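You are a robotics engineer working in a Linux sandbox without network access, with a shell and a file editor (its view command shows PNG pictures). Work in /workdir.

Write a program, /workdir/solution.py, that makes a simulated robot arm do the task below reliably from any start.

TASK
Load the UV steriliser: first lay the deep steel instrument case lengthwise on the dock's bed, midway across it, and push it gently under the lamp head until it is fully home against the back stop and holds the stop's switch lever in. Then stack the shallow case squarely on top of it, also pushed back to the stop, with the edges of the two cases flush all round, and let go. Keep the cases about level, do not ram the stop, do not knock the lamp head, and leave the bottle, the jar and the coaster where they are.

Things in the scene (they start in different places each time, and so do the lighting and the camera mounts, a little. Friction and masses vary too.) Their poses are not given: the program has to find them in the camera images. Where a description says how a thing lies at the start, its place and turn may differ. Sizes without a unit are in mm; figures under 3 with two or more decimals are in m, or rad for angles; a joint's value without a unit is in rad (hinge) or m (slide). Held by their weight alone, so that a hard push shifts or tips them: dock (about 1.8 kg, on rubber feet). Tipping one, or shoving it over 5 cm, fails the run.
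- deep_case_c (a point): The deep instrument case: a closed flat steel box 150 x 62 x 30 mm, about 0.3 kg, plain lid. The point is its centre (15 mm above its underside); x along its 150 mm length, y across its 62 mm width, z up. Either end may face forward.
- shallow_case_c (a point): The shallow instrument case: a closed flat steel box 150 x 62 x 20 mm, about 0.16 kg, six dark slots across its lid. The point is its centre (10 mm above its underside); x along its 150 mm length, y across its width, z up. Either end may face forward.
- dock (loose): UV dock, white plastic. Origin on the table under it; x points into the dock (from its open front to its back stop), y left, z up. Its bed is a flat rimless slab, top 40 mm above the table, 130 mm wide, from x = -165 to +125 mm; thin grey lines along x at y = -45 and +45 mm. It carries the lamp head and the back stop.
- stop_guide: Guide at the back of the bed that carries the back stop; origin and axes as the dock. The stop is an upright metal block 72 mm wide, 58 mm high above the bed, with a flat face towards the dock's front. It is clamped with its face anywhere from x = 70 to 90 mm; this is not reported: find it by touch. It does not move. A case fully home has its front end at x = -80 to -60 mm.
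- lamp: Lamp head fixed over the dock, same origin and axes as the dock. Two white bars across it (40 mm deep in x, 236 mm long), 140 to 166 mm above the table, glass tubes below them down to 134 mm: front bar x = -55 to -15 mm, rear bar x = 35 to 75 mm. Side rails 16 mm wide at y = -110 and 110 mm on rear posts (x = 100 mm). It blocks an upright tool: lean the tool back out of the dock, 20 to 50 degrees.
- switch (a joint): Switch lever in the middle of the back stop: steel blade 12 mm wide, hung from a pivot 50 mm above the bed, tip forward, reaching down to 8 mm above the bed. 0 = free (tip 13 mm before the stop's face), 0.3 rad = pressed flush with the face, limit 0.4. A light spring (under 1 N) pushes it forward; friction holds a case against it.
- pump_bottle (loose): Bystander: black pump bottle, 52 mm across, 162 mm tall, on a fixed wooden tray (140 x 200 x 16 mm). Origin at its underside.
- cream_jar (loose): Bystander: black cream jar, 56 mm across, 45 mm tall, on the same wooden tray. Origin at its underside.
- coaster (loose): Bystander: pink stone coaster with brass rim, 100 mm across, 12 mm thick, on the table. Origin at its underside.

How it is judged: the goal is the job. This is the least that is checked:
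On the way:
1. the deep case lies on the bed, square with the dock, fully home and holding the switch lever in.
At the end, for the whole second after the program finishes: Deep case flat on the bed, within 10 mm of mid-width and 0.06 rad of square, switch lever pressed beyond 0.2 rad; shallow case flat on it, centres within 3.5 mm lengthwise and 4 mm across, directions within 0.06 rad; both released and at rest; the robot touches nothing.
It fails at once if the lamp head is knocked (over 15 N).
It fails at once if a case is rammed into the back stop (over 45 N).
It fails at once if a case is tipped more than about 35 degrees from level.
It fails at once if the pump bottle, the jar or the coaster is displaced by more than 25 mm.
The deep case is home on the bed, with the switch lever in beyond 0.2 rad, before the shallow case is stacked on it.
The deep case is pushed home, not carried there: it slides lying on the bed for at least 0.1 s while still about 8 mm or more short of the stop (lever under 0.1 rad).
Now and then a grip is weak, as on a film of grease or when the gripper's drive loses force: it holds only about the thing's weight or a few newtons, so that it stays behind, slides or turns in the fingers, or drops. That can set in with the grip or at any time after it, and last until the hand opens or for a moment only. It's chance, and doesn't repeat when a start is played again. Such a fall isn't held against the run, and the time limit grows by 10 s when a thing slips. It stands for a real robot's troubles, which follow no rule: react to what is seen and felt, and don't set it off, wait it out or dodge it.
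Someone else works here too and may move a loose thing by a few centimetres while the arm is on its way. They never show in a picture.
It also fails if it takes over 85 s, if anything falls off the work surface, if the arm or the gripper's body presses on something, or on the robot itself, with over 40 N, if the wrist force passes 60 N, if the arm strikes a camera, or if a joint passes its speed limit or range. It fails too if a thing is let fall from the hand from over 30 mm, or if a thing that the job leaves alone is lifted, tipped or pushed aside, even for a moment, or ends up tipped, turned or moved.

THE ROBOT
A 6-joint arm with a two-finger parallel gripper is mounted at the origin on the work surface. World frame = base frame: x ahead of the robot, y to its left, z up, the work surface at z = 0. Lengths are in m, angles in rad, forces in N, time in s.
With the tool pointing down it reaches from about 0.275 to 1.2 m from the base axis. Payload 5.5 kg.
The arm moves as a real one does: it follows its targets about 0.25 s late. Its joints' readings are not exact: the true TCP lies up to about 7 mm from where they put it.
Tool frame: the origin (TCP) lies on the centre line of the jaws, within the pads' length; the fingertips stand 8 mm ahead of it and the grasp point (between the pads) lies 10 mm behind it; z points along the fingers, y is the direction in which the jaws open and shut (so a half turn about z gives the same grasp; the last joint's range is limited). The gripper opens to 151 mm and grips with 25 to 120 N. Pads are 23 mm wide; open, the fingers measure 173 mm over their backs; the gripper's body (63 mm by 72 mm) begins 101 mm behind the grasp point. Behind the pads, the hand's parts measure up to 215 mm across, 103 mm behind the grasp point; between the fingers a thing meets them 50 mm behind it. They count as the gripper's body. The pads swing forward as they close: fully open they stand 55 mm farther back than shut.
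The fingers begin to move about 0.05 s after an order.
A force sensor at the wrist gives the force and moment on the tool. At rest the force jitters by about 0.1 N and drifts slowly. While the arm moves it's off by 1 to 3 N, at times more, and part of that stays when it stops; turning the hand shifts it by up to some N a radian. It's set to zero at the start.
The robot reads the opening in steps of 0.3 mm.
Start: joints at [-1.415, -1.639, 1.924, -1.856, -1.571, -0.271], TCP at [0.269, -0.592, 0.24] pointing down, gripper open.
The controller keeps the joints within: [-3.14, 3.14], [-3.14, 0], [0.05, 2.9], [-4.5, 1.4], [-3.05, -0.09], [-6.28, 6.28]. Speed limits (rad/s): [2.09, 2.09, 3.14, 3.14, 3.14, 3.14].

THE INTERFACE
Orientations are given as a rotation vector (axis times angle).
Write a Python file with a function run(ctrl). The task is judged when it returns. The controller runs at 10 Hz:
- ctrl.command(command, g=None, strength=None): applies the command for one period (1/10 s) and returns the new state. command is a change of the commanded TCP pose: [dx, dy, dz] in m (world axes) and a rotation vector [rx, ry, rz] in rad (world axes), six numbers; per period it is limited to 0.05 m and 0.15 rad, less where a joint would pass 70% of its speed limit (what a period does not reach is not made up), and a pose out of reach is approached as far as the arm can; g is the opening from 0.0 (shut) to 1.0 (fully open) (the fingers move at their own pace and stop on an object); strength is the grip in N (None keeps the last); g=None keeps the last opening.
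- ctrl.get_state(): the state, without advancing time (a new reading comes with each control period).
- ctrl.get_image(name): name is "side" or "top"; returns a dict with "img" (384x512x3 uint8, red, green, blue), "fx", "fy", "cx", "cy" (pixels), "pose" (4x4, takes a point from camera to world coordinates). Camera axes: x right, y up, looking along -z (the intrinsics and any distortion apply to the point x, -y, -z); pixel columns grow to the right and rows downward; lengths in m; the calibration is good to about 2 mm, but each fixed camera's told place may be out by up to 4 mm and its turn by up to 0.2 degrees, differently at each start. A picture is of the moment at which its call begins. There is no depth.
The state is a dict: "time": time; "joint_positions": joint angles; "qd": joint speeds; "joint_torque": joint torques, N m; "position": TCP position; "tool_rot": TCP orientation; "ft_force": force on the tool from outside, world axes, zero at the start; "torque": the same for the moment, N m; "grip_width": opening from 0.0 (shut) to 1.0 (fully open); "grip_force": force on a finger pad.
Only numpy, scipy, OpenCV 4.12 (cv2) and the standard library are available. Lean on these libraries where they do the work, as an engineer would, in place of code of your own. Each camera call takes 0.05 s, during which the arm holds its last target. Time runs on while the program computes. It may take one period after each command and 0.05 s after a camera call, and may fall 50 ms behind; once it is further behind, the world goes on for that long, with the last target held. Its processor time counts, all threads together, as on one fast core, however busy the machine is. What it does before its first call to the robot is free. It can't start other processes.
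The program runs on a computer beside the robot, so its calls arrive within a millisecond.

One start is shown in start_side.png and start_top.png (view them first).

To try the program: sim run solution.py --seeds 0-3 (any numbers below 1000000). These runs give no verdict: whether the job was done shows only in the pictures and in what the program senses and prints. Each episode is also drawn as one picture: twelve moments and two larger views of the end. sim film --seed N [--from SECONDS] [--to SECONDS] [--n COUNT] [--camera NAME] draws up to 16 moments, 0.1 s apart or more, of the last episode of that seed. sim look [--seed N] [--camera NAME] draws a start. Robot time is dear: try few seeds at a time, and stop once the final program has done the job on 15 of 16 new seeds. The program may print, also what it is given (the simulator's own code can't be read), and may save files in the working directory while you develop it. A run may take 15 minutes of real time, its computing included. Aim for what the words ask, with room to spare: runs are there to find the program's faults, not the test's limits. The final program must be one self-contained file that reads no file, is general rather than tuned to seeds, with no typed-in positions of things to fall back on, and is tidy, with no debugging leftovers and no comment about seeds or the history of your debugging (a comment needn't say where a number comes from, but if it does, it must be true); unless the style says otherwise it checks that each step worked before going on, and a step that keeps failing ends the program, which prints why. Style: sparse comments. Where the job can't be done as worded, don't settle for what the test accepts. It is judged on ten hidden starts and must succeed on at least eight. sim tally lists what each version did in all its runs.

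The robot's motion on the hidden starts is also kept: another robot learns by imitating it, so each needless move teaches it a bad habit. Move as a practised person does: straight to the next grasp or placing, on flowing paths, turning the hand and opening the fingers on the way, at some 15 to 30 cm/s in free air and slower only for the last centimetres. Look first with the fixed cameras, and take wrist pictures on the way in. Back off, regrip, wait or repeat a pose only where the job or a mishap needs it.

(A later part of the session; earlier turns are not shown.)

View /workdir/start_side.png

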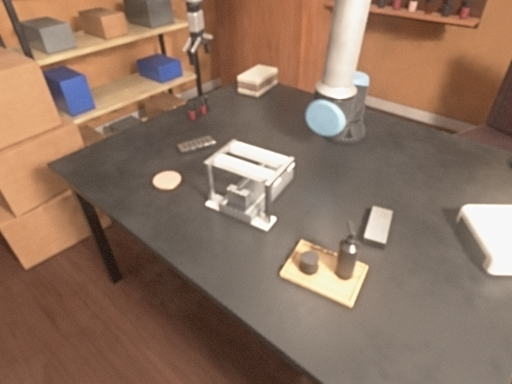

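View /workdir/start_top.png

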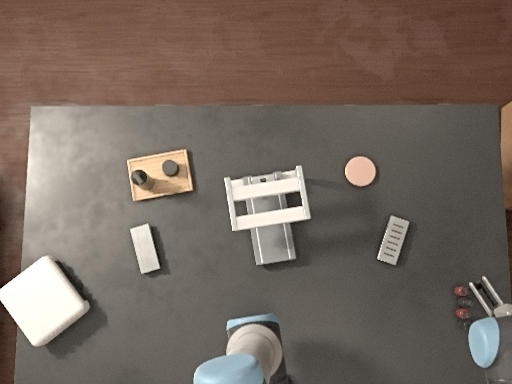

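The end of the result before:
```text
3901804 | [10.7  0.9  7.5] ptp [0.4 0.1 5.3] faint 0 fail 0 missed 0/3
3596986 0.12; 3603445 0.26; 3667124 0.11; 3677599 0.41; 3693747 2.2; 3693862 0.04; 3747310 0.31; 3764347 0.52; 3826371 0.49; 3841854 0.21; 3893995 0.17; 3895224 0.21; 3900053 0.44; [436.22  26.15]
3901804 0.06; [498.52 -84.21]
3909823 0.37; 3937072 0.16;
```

```bash
cd /workdir; echo '{"3901804":[2,[-0.086,0.10],99,62.15],"3693747":[2,[0.031,0.12],99,62.1],"3747310":[2,[-0.04,0.085],99,62.2]}' > plan.json
sim run loosen.py --seeds 1003,2,0 > b7.txt; grep -v -e drawn -e printed -e '  load ' -e carried b7.txt | cut -c1-200
```

```text
seed 1003: ran (29.93 s, 0.63 s of it while the program computed)
  peaks (forces smoothed over 0.04 s; joint_speed as a share of its limit): {'wrist_N': 13.75, 'joint_speed': 0.38}; upsets: ['deep_case was moved 34 mm at 3.5 s']
    moved 3.6167 12 [[-0.015  0.03  -0.001]
     [-0.    -0.    -0.   ]]
    grip 5.8 [60.065 65.608] [-2.432 -0.185 10.915] bias [ 0. -4.  0.]
    laid 9.8 -0.1
    laid at [ 0.039  0.234 -1.634]
    stop 15.7 -65.3 [-10.699   1.041   7.916]
    home deep case [10.954  0.887  6.204] vs felt [2.723 0.887]
    grip 18.8 [59.785 63.883] [-2.981  1.296 13.372] bias [-0.373 -4.733  0.   ]
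    INJECT 20.7333 [2, 21, 99, 62.15]
    laid 23.5 -3.5
    laid at [ 0.121 -2.878  0.424]
    stop 27.5 -66.1 [-3.724 -0.325  2.14 ]
    home shallow case [10.502  0.844  1.345] vs felt [ 2.602 -0.042]
    Both cases are home. Deep: front end at -64 mm, +0.9 mm from mid-width, +0.006 rad. Shallow on it: -0.5 mm along, -0.0 mm across, -0.005 rad.
    tag 3901804
seed 2: ran (34.23 s, 0.88 s of it while the program computed)
  peaks (forces smoothed over 0.04 s; joint_speed as a share of its limit): {'wrist_N': 19.3, 'joint_speed': 0.31}; upsets: ['deep_case was moved 19 mm at 2.0 s']
    moved 2.275 8 [[ 0.017 -0.009 -0.001]
     [-0.    -0.     0.   ]]
    grip 4.1 [60.065 64.531] [-2.597  1.34  12.706] bias [-4. -8.  0.]
    laid 8.1 0.4
    laid at [-2.648 -0.094  2.415]
    stop 13.8 -67.1 [-10.065   1.918   8.908]
    home deep case [ 7.116  0.119 -4.343] vs felt [0.685 0.119]
    grip 16.8 [59.785 64.793] [-2.89  -1.221 12.163] bias [-3.186 -3.007  0.   ]
    INJECT 18.5833 [2, 20, 99, 62.1]
    At 18.7 s: the grip on the shallow case has gone weak
    refound 0.0 [-0.108  0.15   0.026]
    home deep case [ 6.592 -3.035 15.27 ] vs felt [-0.014 -0.036]
    grip 24.3 [59.506 64.649] [-2.714  0.028 12.522] bias [-3.18  -2.972  0.   ]
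    laid 27.8 0.5
    laid at [ 3.284 -0.072 -1.691]
    stop 31.8 -67.8 [-4.702  0.683  3.399]
    home shallow case [ 6.286 -2.96   5.995] vs felt [0.05  0.075]
    Both cases are home. Deep: front end at -68 mm, -3.0 mm from mid-width, +0.015 rad. Shallow on it: -0.3 mm along, +0.1 mm across, -0.009 rad.
    tag 3693747
seed 0: ran (29.26 s, 0.46 s of it while the program computed)
  peaks (forces smoothed over 0.04 s; joint_speed as a share of its limit): {'wrist_N': 14.29, 'joint_speed': 0.44}
    grip 5.3 [60.344 64.796] [-3.116 -0.533 11.768] bias [ 0. -6.  0.]
    laid 9.2 0.4
    laid at [-1.452  0.031 -1.195]
    stop 15.6 -62.3 [-5.791  0.21   4.732]
    home deep case [12.066 -0.146 -3.629] vs felt [ 0.835 -0.146]
    grip 18.4 [59.506 63.818] [-2.905  0.989 13.826] bias [-0.332 -4.153  0.   ]
    INJECT 19.9583 [2, 18, 99, 62.2]
    laid 22.8 -3.6
    laid at [ 1.619  0.523 17.659]
    stop 26.8 -62.9 [-4.516 -0.026  3.175]
    home shallow case [11.865 -0.878  5.211] vs felt [ 0.809 -0.733]
    Both cases are home. Deep: front end at -63 mm, -0.1 mm from mid-width, -0.004 rad. Shallow on it: -0.2 mm along, -0.7 mm across, +0.009 rad.
    tag 3747310
3 run
```

```bash
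cd /workdir; echo '{"3901804":[2,[-0.086,0.118],99,62.3],"3693747":[2,[0.031,0.10],99,62.4]}' > plan.json
sim run loosen.py --seeds 1003,2 > b8.txt; grep -v -e printed -e '  load ' -e carried b8.txt | cut -c1-200
```

```text
seed 1003: ran (35.43 s, 0.78 s of it while the program computed)
  peaks (forces smoothed over 0.04 s; joint_speed as a share of its limit): {'wrist_N': 14.06, 'joint_speed': 0.38}; upsets: ['deep_case was moved 34 mm at 3.5 s']
    moved 3.6083 12 [[-0.015  0.03  -0.001]
     [-0.     0.    -0.   ]]
    grip 5.8 [60.065 66.268] [-2.352 -0.161 10.056] bias [ 0. -2.  0.]
    laid 9.2 3.4
    laid at [-0.658  0.315 -3.448]
    stop 15.0 -65.9 [-6.63  -0.206  4.399]
    home deep case [10.729  0.881  4.46 ] vs felt [3.098 0.881]
    grip 18.1 [59.785 63.887] [-2.879  1.184 14.003] bias [-0.018 -4.526  0.   ]
    At 19.3 s: the grip on the shallow case has gone weak
    refound 0.0 [-0.068 -0.215  0.187]
    home deep case [10.882  0.87   6.635] vs felt [ 0.122 -0.078]
    grip 25.2 [59.785 63.702] [-2.451  1.088 13.916] bias [-0.023 -4.448  0.   ]
    laid 28.9 0.1
    laid at [ 0.502 -2.46   8.665]
    stop 33.0 -66.3 [-6.077 -0.174  3.86 ]
    home shallow case [10.521  0.727 -0.623] vs felt [ 2.776 -0.143]
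    Both cases are home. Deep: front end at -64 mm, +0.9 mm from mid-width, +0.007 rad. Shallow on it: -0.4 mm along, -0.1 mm across, -0.007 rad.
    tag 3901804
seed 2: ran (35.83 s, 1.23 s of it while the program computed)
  peaks (forces smoothed over 0.04 s; joint_speed as a share of its limit): {'wrist_N': 19.3, 'joint_speed': 0.34}; upsets: ['deep_case was moved 19 mm at 2.0 s']
    moved 2.275 8 [[ 0.017 -0.009 -0.001]
     [-0.    -0.     0.   ]]
    grip 4.1 [60.065 64.531] [-2.597  1.34  12.706] bias [-4. -8.  0.]
    laid 8.1 0.4
    laid at [-2.648 -0.094  2.415]
    stop 13.8 -67.1 [-10.065   1.918   8.908]
    home deep case [ 7.116  0.119 -4.343] vs felt [0.685 0.119]
    grip 16.8 [59.785 64.796] [-2.819 -0.88  12.104] bias [-3.186 -3.007  0.   ]
    INJECT 18.675 [2, 21, 99, 62.4]
    At 18.8 s: the grip on the shallow case has gone weak
    refound 0.0 [-0.115  0.111 -0.035]
    home deep case [ 7.331  0.054 -6.031] vs felt [ 0.027 -0.208]
    grip 26.1 [59.506 63.787] [-2.42   0.079 11.192] bias [-3.152 -2.802  0.   ]
    laid 29.5 0.6
    laid at [ 4.234  0.041 -3.29 ]
    stop 33.4 -67.8 [-5.247  0.968  3.929]
    home shallow case [ 6.728 -0.439 -4.85 ] vs felt [ 0.492 -0.493]
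    Both cases are home. Deep: front end at -68 mm, +0.1 mm from mid-width, -0.006 rad. Shallow on it: -0.6 mm along, -0.5 mm across, +0.001 rad.
    tag 3693747
seed 2 drawn, picture: /workdir/pics/film_69_2.png
seed 1003 drawn, picture: /workdir/pics/film_69_1003.png
2 run
```

```bash
cd /workdir; cat dbg.py - > stage.py <<'E'

class Job(Job):
    staged=True
    def lay_spot(s,case):
        return super().lay_spot(case)+[0,.015*(s.staged and case is s.deep),0]
    def push(s,case):
        if s.staged and case is s.shallow:
            s.staged=False;s.deep.home=False;raise Mishap('staged')
        super().push(case)
E
sim run stage.py --seeds 1003,2 > b9.txt; grep -v -e printed -e '  load ' -e carried b9.txt | cut -c1-200
```

```text
seed 1003: ran (59.97 s, 0.72 s of it while the program computed)
  peaks (forces smoothed over 0.04 s; joint_speed as a share of its limit): {'wrist_N': 23.74, 'joint_speed': 0.38}; upsets: ['deep_case was moved 34 mm at 3.5 s']
    moved 3.5917 12 [[-0.015  0.03  -0.002]
     [-0.    -0.    -0.   ]]
    grip 5.8 [60.065 65.36 ] [-2.51  -0.162 10.857] bias [ 0. -4.  0.]
    laid 9.8 -0.0
    laid at [-0.26   0.942 -1.795]
    stop 15.7 -65.3 [-8.658  0.617  6.725]
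    home deep case [10.155 16.069  9.99 ] vs felt [1.924 1.069]
    grip 18.8 [59.785 63.925] [-2.885  1.462 13.59 ] bias [-0.336 -5.227  0.   ]
    laid 22.9 0.0
    At 23.9 s: staged
    refound 0.07 [-0.038  0.015 -0.009]
    grip 27.6 [59.785 62.65 ] [-2.048  0.573  8.315] bias [ 0. -4.  0.]
    refound 0.0 [-0.068 -0.302  0.305]
    grip 38.3 [60.065 64.618] [-13.642   1.694  17.609] bias [-2. -4.  0.]
    laid 41.1 -0.5
    laid at [ 0.08  -0.282 -2.7  ]
    stop 46.5 -63.5 [-12.377   0.808   9.614]
    home deep case [10.768  0.205  8.967] vs felt [0.737 0.205]
    grip 49.6 [59.785 63.978] [-2.671  0.772 13.519] bias [-1.936 -4.807  0.   ]
    laid 53.6 -0.0
    laid at [-0.122 -3.382 -8.717]
    stop 57.5 -64.4 [-4.759  0.267  3.374]
    home shallow case [10.38  -0.24   1.013] vs felt [ 0.816 -0.446]
    Both cases are home. Deep: front end at -64 mm, +0.2 mm from mid-width, +0.009 rad. Shallow on it: -0.4 mm along, -0.4 mm across, -0.008 rad.
    tag 3901804
seed 2: ran (57.11 s, 0.61 s of it while the program computed)
  peaks (forces smoothed over 0.04 s; joint_speed as a share of its limit): {'wrist_N': 27.55, 'joint_speed': 0.43}; upsets: ['deep_case was moved 19 mm at 2.0 s']
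    moved 2.2583 8 [[ 0.017 -0.009 -0.001]
     [-0.    -0.    -0.   ]]
    grip 4.1 [60.065 64.589] [-2.584  1.531 12.593] bias [ -4. -10.   0.]
    laid 8.1 0.4
    laid at [-2.917 -0.4    2.055]
    stop 13.7 -67.7 [-4.492  0.842  3.685]
    home deep case [ 7.175 15.058 -5.215] vs felt [1.344 0.058]
    grip 16.7 [59.785 64.621] [-2.476 -0.602 12.285] bias [-2.888 -3.124  0.   ]
    laid 20.7 0.0
    At 21.6 s: staged
    refound 0.07 [-0.036  0.015  0.006]
    grip 25.4 [60.065 61.984] [-2.306  0.398  8.024] bias [-4. -9.  0.]
    refound 0.0 [-0.151  0.307  0.244]
    grip 35.7 [60.344 61.585] [-17.977   2.972  20.03 ] bias [-2. -6.  0.]
    laid 39.3 -3.6
    laid at [-0.271 -1.164 -8.188]
    stop 43.8 -68.3 [-9.672  1.911  8.625]
    home deep case [ 7.397 -0.282 -3.638] vs felt [ 2.166 -0.282]
    grip 46.8 [59.785 64.558] [-3.264 -0.908 12.08 ] bias [-1.629 -3.819  0.   ]
    laid 50.8 0.1
    laid at [ 4.269 -0.65  -4.562]
    stop 54.7 -69.3 [-4.179  0.75   3.056]
    home shallow case [  6.821  -1.192 -13.932] vs felt [ 2.071 -0.911]
    Both cases are home. Deep: front end at -68 mm, -0.3 mm from mid-width, -0.004 rad. Shallow on it: -0.6 mm along, -0.9 mm across, -0.010 rad.
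    tag 3693747
seed 2 drawn, picture: /workdir/pics/film_71_2.png
seed 1003 drawn, picture: /workdir/pics/film_71_1003.png
2 run
```

```bash
cd /workdir; grep -n -i -E 'dbg|seed|open\(|pickle' solution.py; grep -n 'print(' solution.py; for n in $(grep -oP '^\s*def \K\w+' solution.py); do [ $(grep -cw $n solution.py) -lt 2 ] && echo unused $n; done; awk 'length>120' solution.py; md5sum solution.py; sim run solution.py --seeds 3000-3007 | tee f3.txt | grep -v -e printed -e drawn | sed 's/peaks (forces[^)]*)//'
```

```text
598:            print(f"The {case.name} is hard to see; its place is known by touch only.")
927:                print(f"At {self.arm.state['time']:.1f} s: {mishap}")
945:        print(job.summary())
947:        print(f"Stopped: {failure}")
35ffafd1f3fb7bcef571f69a540a8db0  solution.py
seed 3000: ran (27.05 s, 0.45 s of it while the program computed)
  : {'wrist_N': 12.06, 'joint_speed': 0.41}; upsets: ['deep_case was moved 17 mm at 3.8 s']
    Both cases are home. Deep: front end at -76 mm, +1.7 mm from mid-width, -0.000 rad. Shallow on it: +0.2 mm along, +0.1 mm across, -0.002 rad.
seed 3001: ran (30.82 s, 0.47 s of it while the program computed)
  : {'wrist_N': 15.23, 'joint_speed': 0.36}
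    At 5.8 s: the grip on the deep case has gone weak
    Both cases are home. Deep: front end at -79 mm, +0.3 mm from mid-width, +0.008 rad. Shallow on it: +0.1 mm along, +1.0 mm across, -0.011 rad.
seed 3002: ran (25.22 s, 0.47 s of it while the program computed)
  : {'wrist_N': 17.57, 'joint_speed': 0.5}
    Both cases are home. Deep: front end at -76 mm, -0.0 mm from mid-width, +0.006 rad. Shallow on it: +1.2 mm along, -1.5 mm across, +0.001 rad.
seed 3003: ran (28.01 s, 0.56 s of it while the program computed)
  : {'wrist_N': 16.67, 'joint_speed': 0.5}
    Both cases are home. Deep: front end at -76 mm, +0.1 mm from mid-width, +0.005 rad. Shallow on it: -0.2 mm along, -0.2 mm across, -0.010 rad.
seed 3004: ran (25.78 s, 0.43 s of it while the program computed)
  : {'wrist_N': 13.98, 'joint_speed': 0.38}
    Both cases are home. Deep: front end at -76 mm, +1.5 mm from mid-width, -0.016 rad. Shallow on it: -0.6 mm along, -0.6 mm across, +0.007 rad.
seed 3005: ran (31.47 s, 0.53 s of it while the program computed)
  : {'wrist_N': 15.63, 'joint_speed': 0.5}; upsets: ['deep_case was moved 35 mm at 4.3 s']
    Both cases are home. Deep: front end at -64 mm, +1.5 mm from mid-width, +0.002 rad. Shallow on it: -0.8 mm along, -0.6 mm across, +0.014 rad.
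seed 3006: ran (26.83 s, 0.43 s of it while the program computed)
  : {'wrist_N': 14.7, 'joint_speed': 0.45}; upsets: ['deep_case was moved 27 mm at 3.9 s']
    Both cases are home. Deep: front end at -79 mm, +1.5 mm from mid-width, -0.001 rad. Shallow on it: -0.7 mm along, +0.1 mm across, -0.008 rad.
seed 3007: ran (27.6 s, 0.45 s of it while the program computed)
  : {'wrist_N': 19.02, 'joint_speed': 0.44}; upsets: ['deep_case was moved 22 mm at 3.8 s']
    Both cases are home. Deep: front end at -72 mm, +0.1 mm from mid-width, -0.003 rad. Shallow on it: -0.4 mm along, +0.0 mm across, +0.003 rad.
8 run
```

```bash
cd /workdir; sim run solution.py --seeds 3008-3015 | tee f4.txt | grep -v -e printed -e drawn | sed 's/peaks (forces[^)]*)//'; sim tally | tail -9; python3 - <<'E'
import cv2,numpy as np,re
o=[]
for s,f in sorted(re.findall(r'seed (\d+) drawn, picture: (\S+)',open('f3.txt').read()+open('f4.txt').read())):
    o.append(cv2.putText(cv2.resize(cv2.imread(f)[675+165:675+335,215:395],None,fx=2.5,fy=2.5,interpolation=cv2.INTER_CUBIC),s,(3,20),0,.7,(0,255,255),2))
o+=[o[0]*0]*(-len(o)%4)
cv2.imwrite('z.png',np.vstack([np.hstack(o[i:i+4]) for i in range(0,len(o),4)]))
E
```

View /workdir/z.png

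```text
seed 3008: ran (27.17 s, 0.38 s of it while the program computed)
  : {'wrist_N': 15.12, 'joint_speed': 0.42}; upsets: ['deep_case was moved 26 mm at 3.9 s']
    Both cases are home. Deep: front end at -79 mm, +1.6 mm from mid-width, +0.001 rad. Shallow on it: -0.5 mm along, +0.1 mm across, +0.001 rad.
seed 3009: ran (28.34 s, 0.44 s of it while the program computed)
  : {'wrist_N': 18.41, 'joint_speed': 0.53}; upsets: ['deep_case was moved 21 mm at 3.5 s']
    Both cases are home. Deep: front end at -75 mm, +0.9 mm from mid-width, +0.002 rad. Shallow on it: -0.2 mm along, +0.1 mm across, -0.004 rad.
seed 3010: ran (27.53 s, 0.43 s of it while the program computed)
  : {'wrist_N': 16.99, 'joint_speed': 0.38}; upsets: ['deep_case was moved 18 mm at 1.5 s']
    Both cases are home. Deep: front end at -72 mm, +1.0 mm from mid-width, +0.007 rad. Shallow on it: -0.2 mm along, -0.3 mm across, -0.006 rad.
seed 3011: ran (25.89 s, 0.39 s of it while the program computed)
  : {'wrist_N': 18.17, 'joint_speed': 0.39}; upsets: ['deep_case was moved 27 mm at 1.8 s']
    Both cases are home. Deep: front end at -70 mm, +0.4 mm from mid-width, -0.009 rad. Shallow on it: -0.0 mm along, -0.8 mm across, +0.019 rad.
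seed 3012: ran (26.43 s, 0.43 s of it while the program computed)
  : {'wrist_N': 14.65, 'joint_speed': 0.33}
    Both cases are home. Deep: front end at -65 mm, -0.8 mm from mid-width, -0.007 rad. Shallow on it: -0.3 mm along, -0.2 mm across, +0.019 rad.
seed 3013: ran (27.32 s, 0.42 s of it while the program computed)
  : {'wrist_N': 11.66, 'joint_speed': 0.44}
    Both cases are home. Deep: front end at -66 mm, -1.2 mm from mid-width, -0.009 rad. Shallow on it: -0.2 mm along, +0.1 mm across, +0.004 rad.
seed 3014: ran (27.7 s, 0.5 s of it while the program computed)
  : {'wrist_N': 12.79, 'joint_speed': 0.45}; upsets: ['deep_case was moved 22 mm at 4.2 s']
    Both cases are home. Deep: front end at -77 mm, +0.3 mm from mid-width, +0.000 rad. Shallow on it: -0.2 mm along, +0.3 mm across, -0.003 rad.
seed 3015: ran (26.67 s, 0.42 s of it while the program computed)
  : {'wrist_N': 11.62, 'joint_speed': 0.37}; upsets: ['deep_case was moved 17 mm at 1.6 s']
    Both cases are home. Deep: front end at -68 mm, -0.1 mm from mid-width, +0.004 rad. Shallow on it: +0.8 mm along, -0.5 mm across, +0.004 rad.
8 run
version 8, loosen.py: 4 runs, on seeds 0-3; peak wrist force 19 N, highest fall 24 mm, largest shift of a thing to be left alone 0 mm
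version 9, loosen.py: 3 runs, on seeds 0-2; peak wrist force 21 N, highest fall 9 mm, largest shift of a thing to be left alone 0 mm
version 10, loosen.py: 1 runs, on seeds 2; peak wrist force 19 N, highest fall 4 mm, largest shift of a thing to be left alone 0 mm
version 11, solution.py: 8 runs, on seeds 1000-1007; peak wrist force 21 N, highest fall 1 mm, largest shift of a thing to be left alone 0 mm
version 12, dbg.py: 3 runs, on seeds 1003-1005; peak wrist force 21 N, highest fall 0 mm, largest shift of a thing to be left alone 0 mm
version 13, solution.py: 9 runs, on seeds 1003,2000-2007; peak wrist force 20 N, highest fall 6 mm, largest shift of a thing to be left alone 0 mm
version 14, loosen.py: 5 runs, on seeds 0,2,1003; peak wrist force 19 N, highest fall 25 mm, largest shift of a thing to be left alone 0 mm
version 15, stage.py: 2 runs, on seeds 2,1003; peak wrist force 28 N, highest fall 0 mm, largest shift of a thing to be left alone 0 mm
version 16, solution.py as it stands: 16 runs, on seeds 3000-3015; peak wrist force 19 N, highest fall 2 mm, largest shift of a thing to be left alone 0 mm
```

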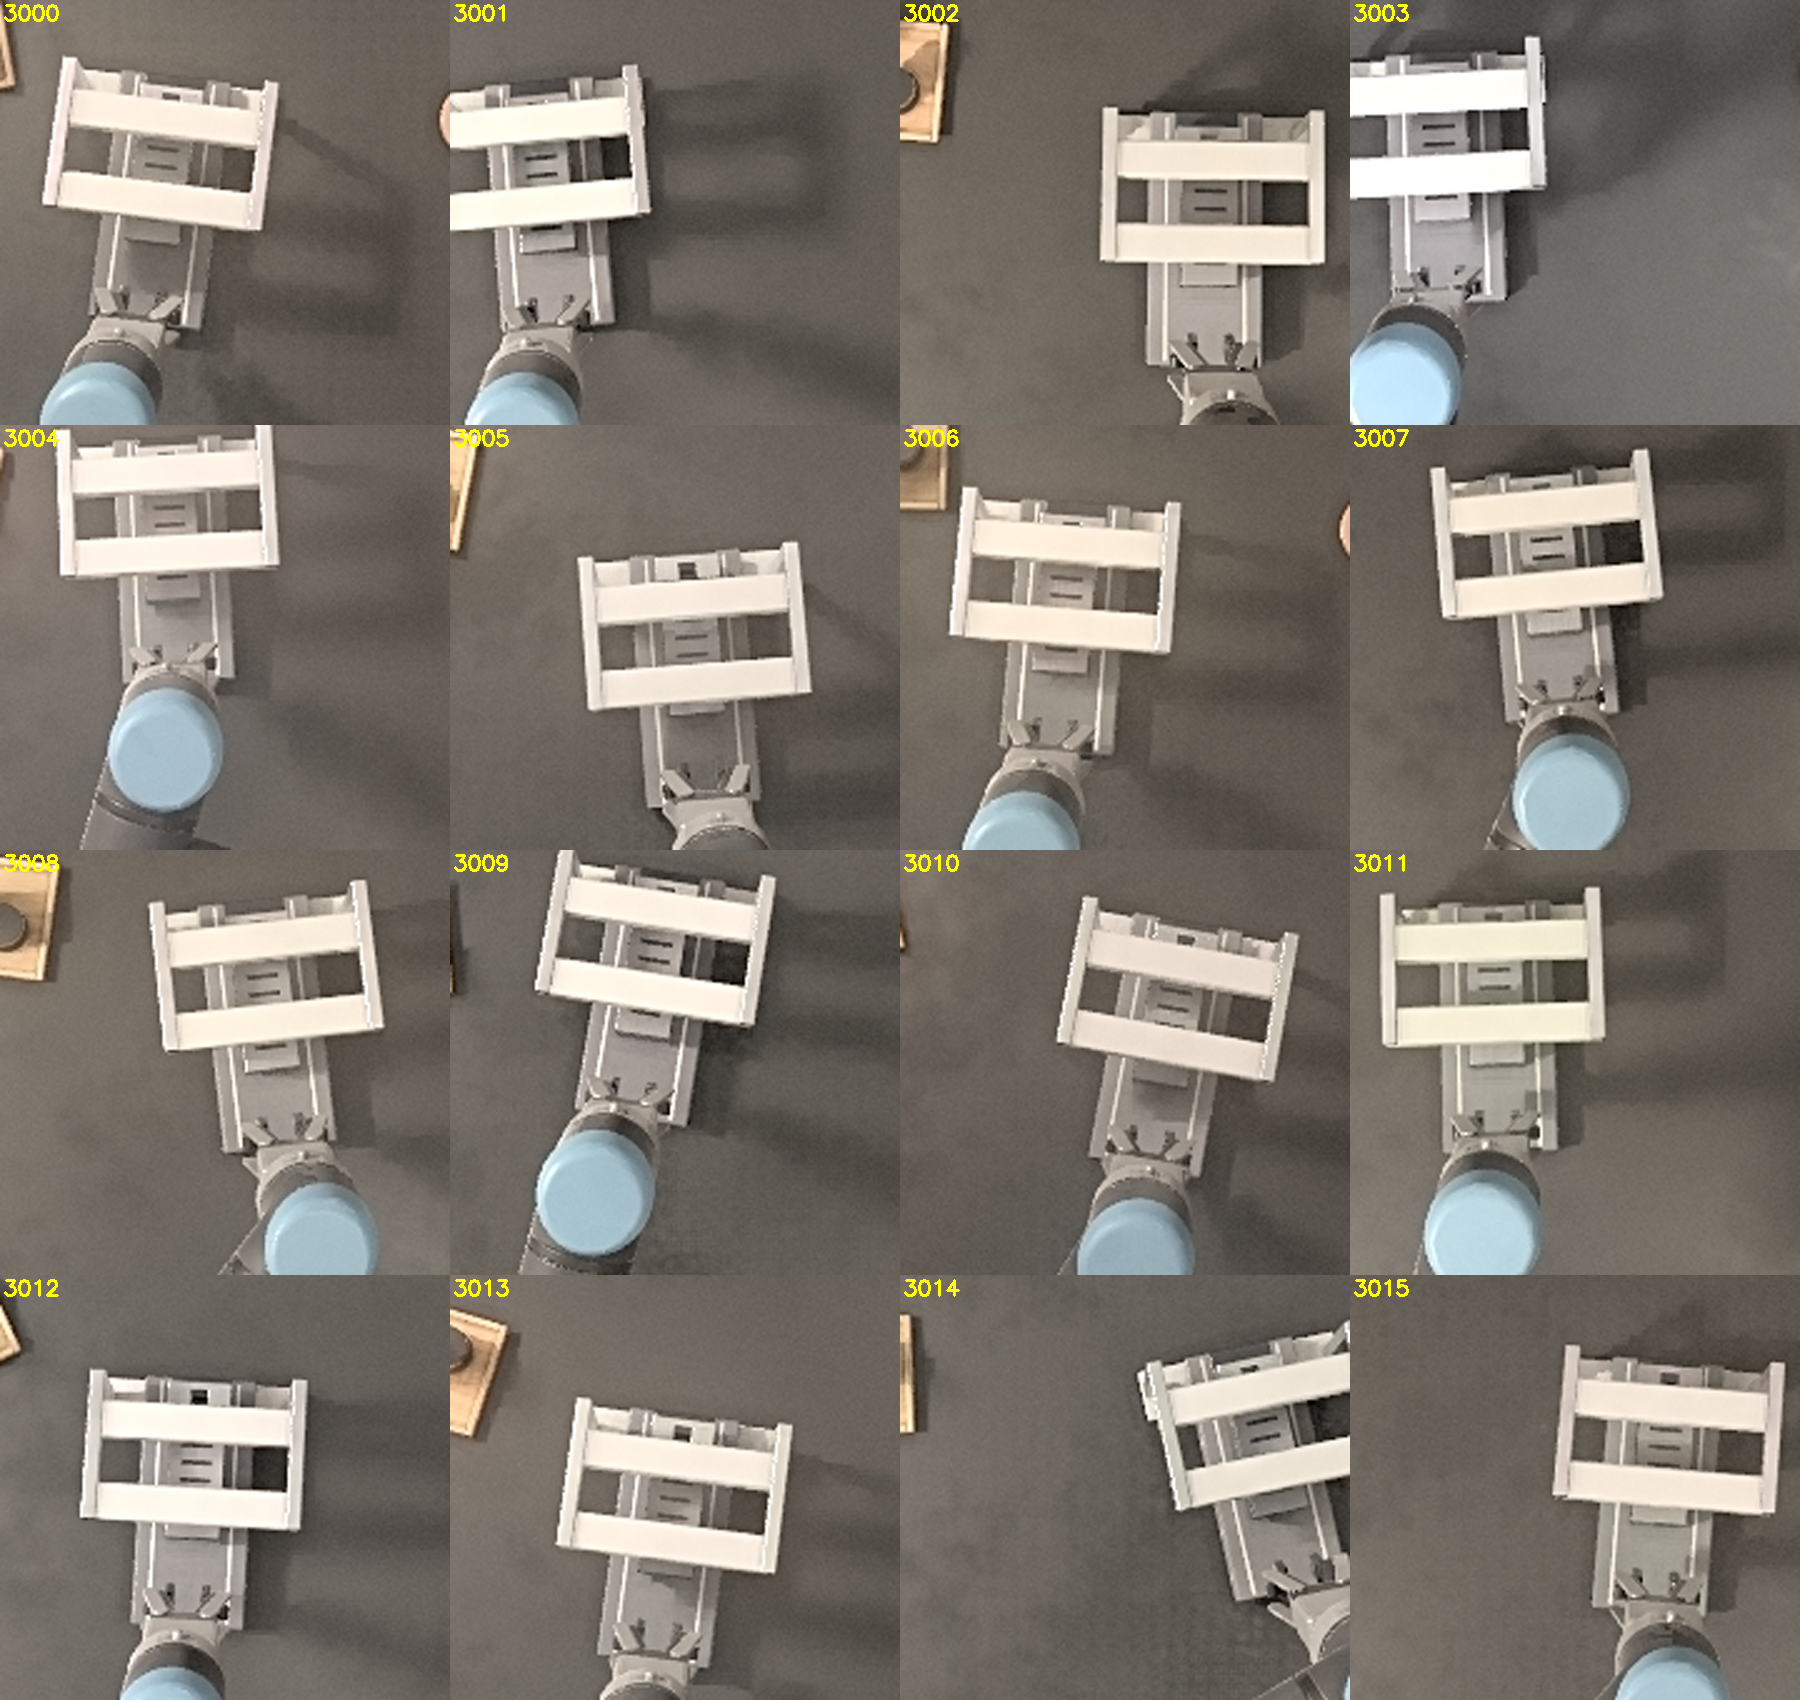

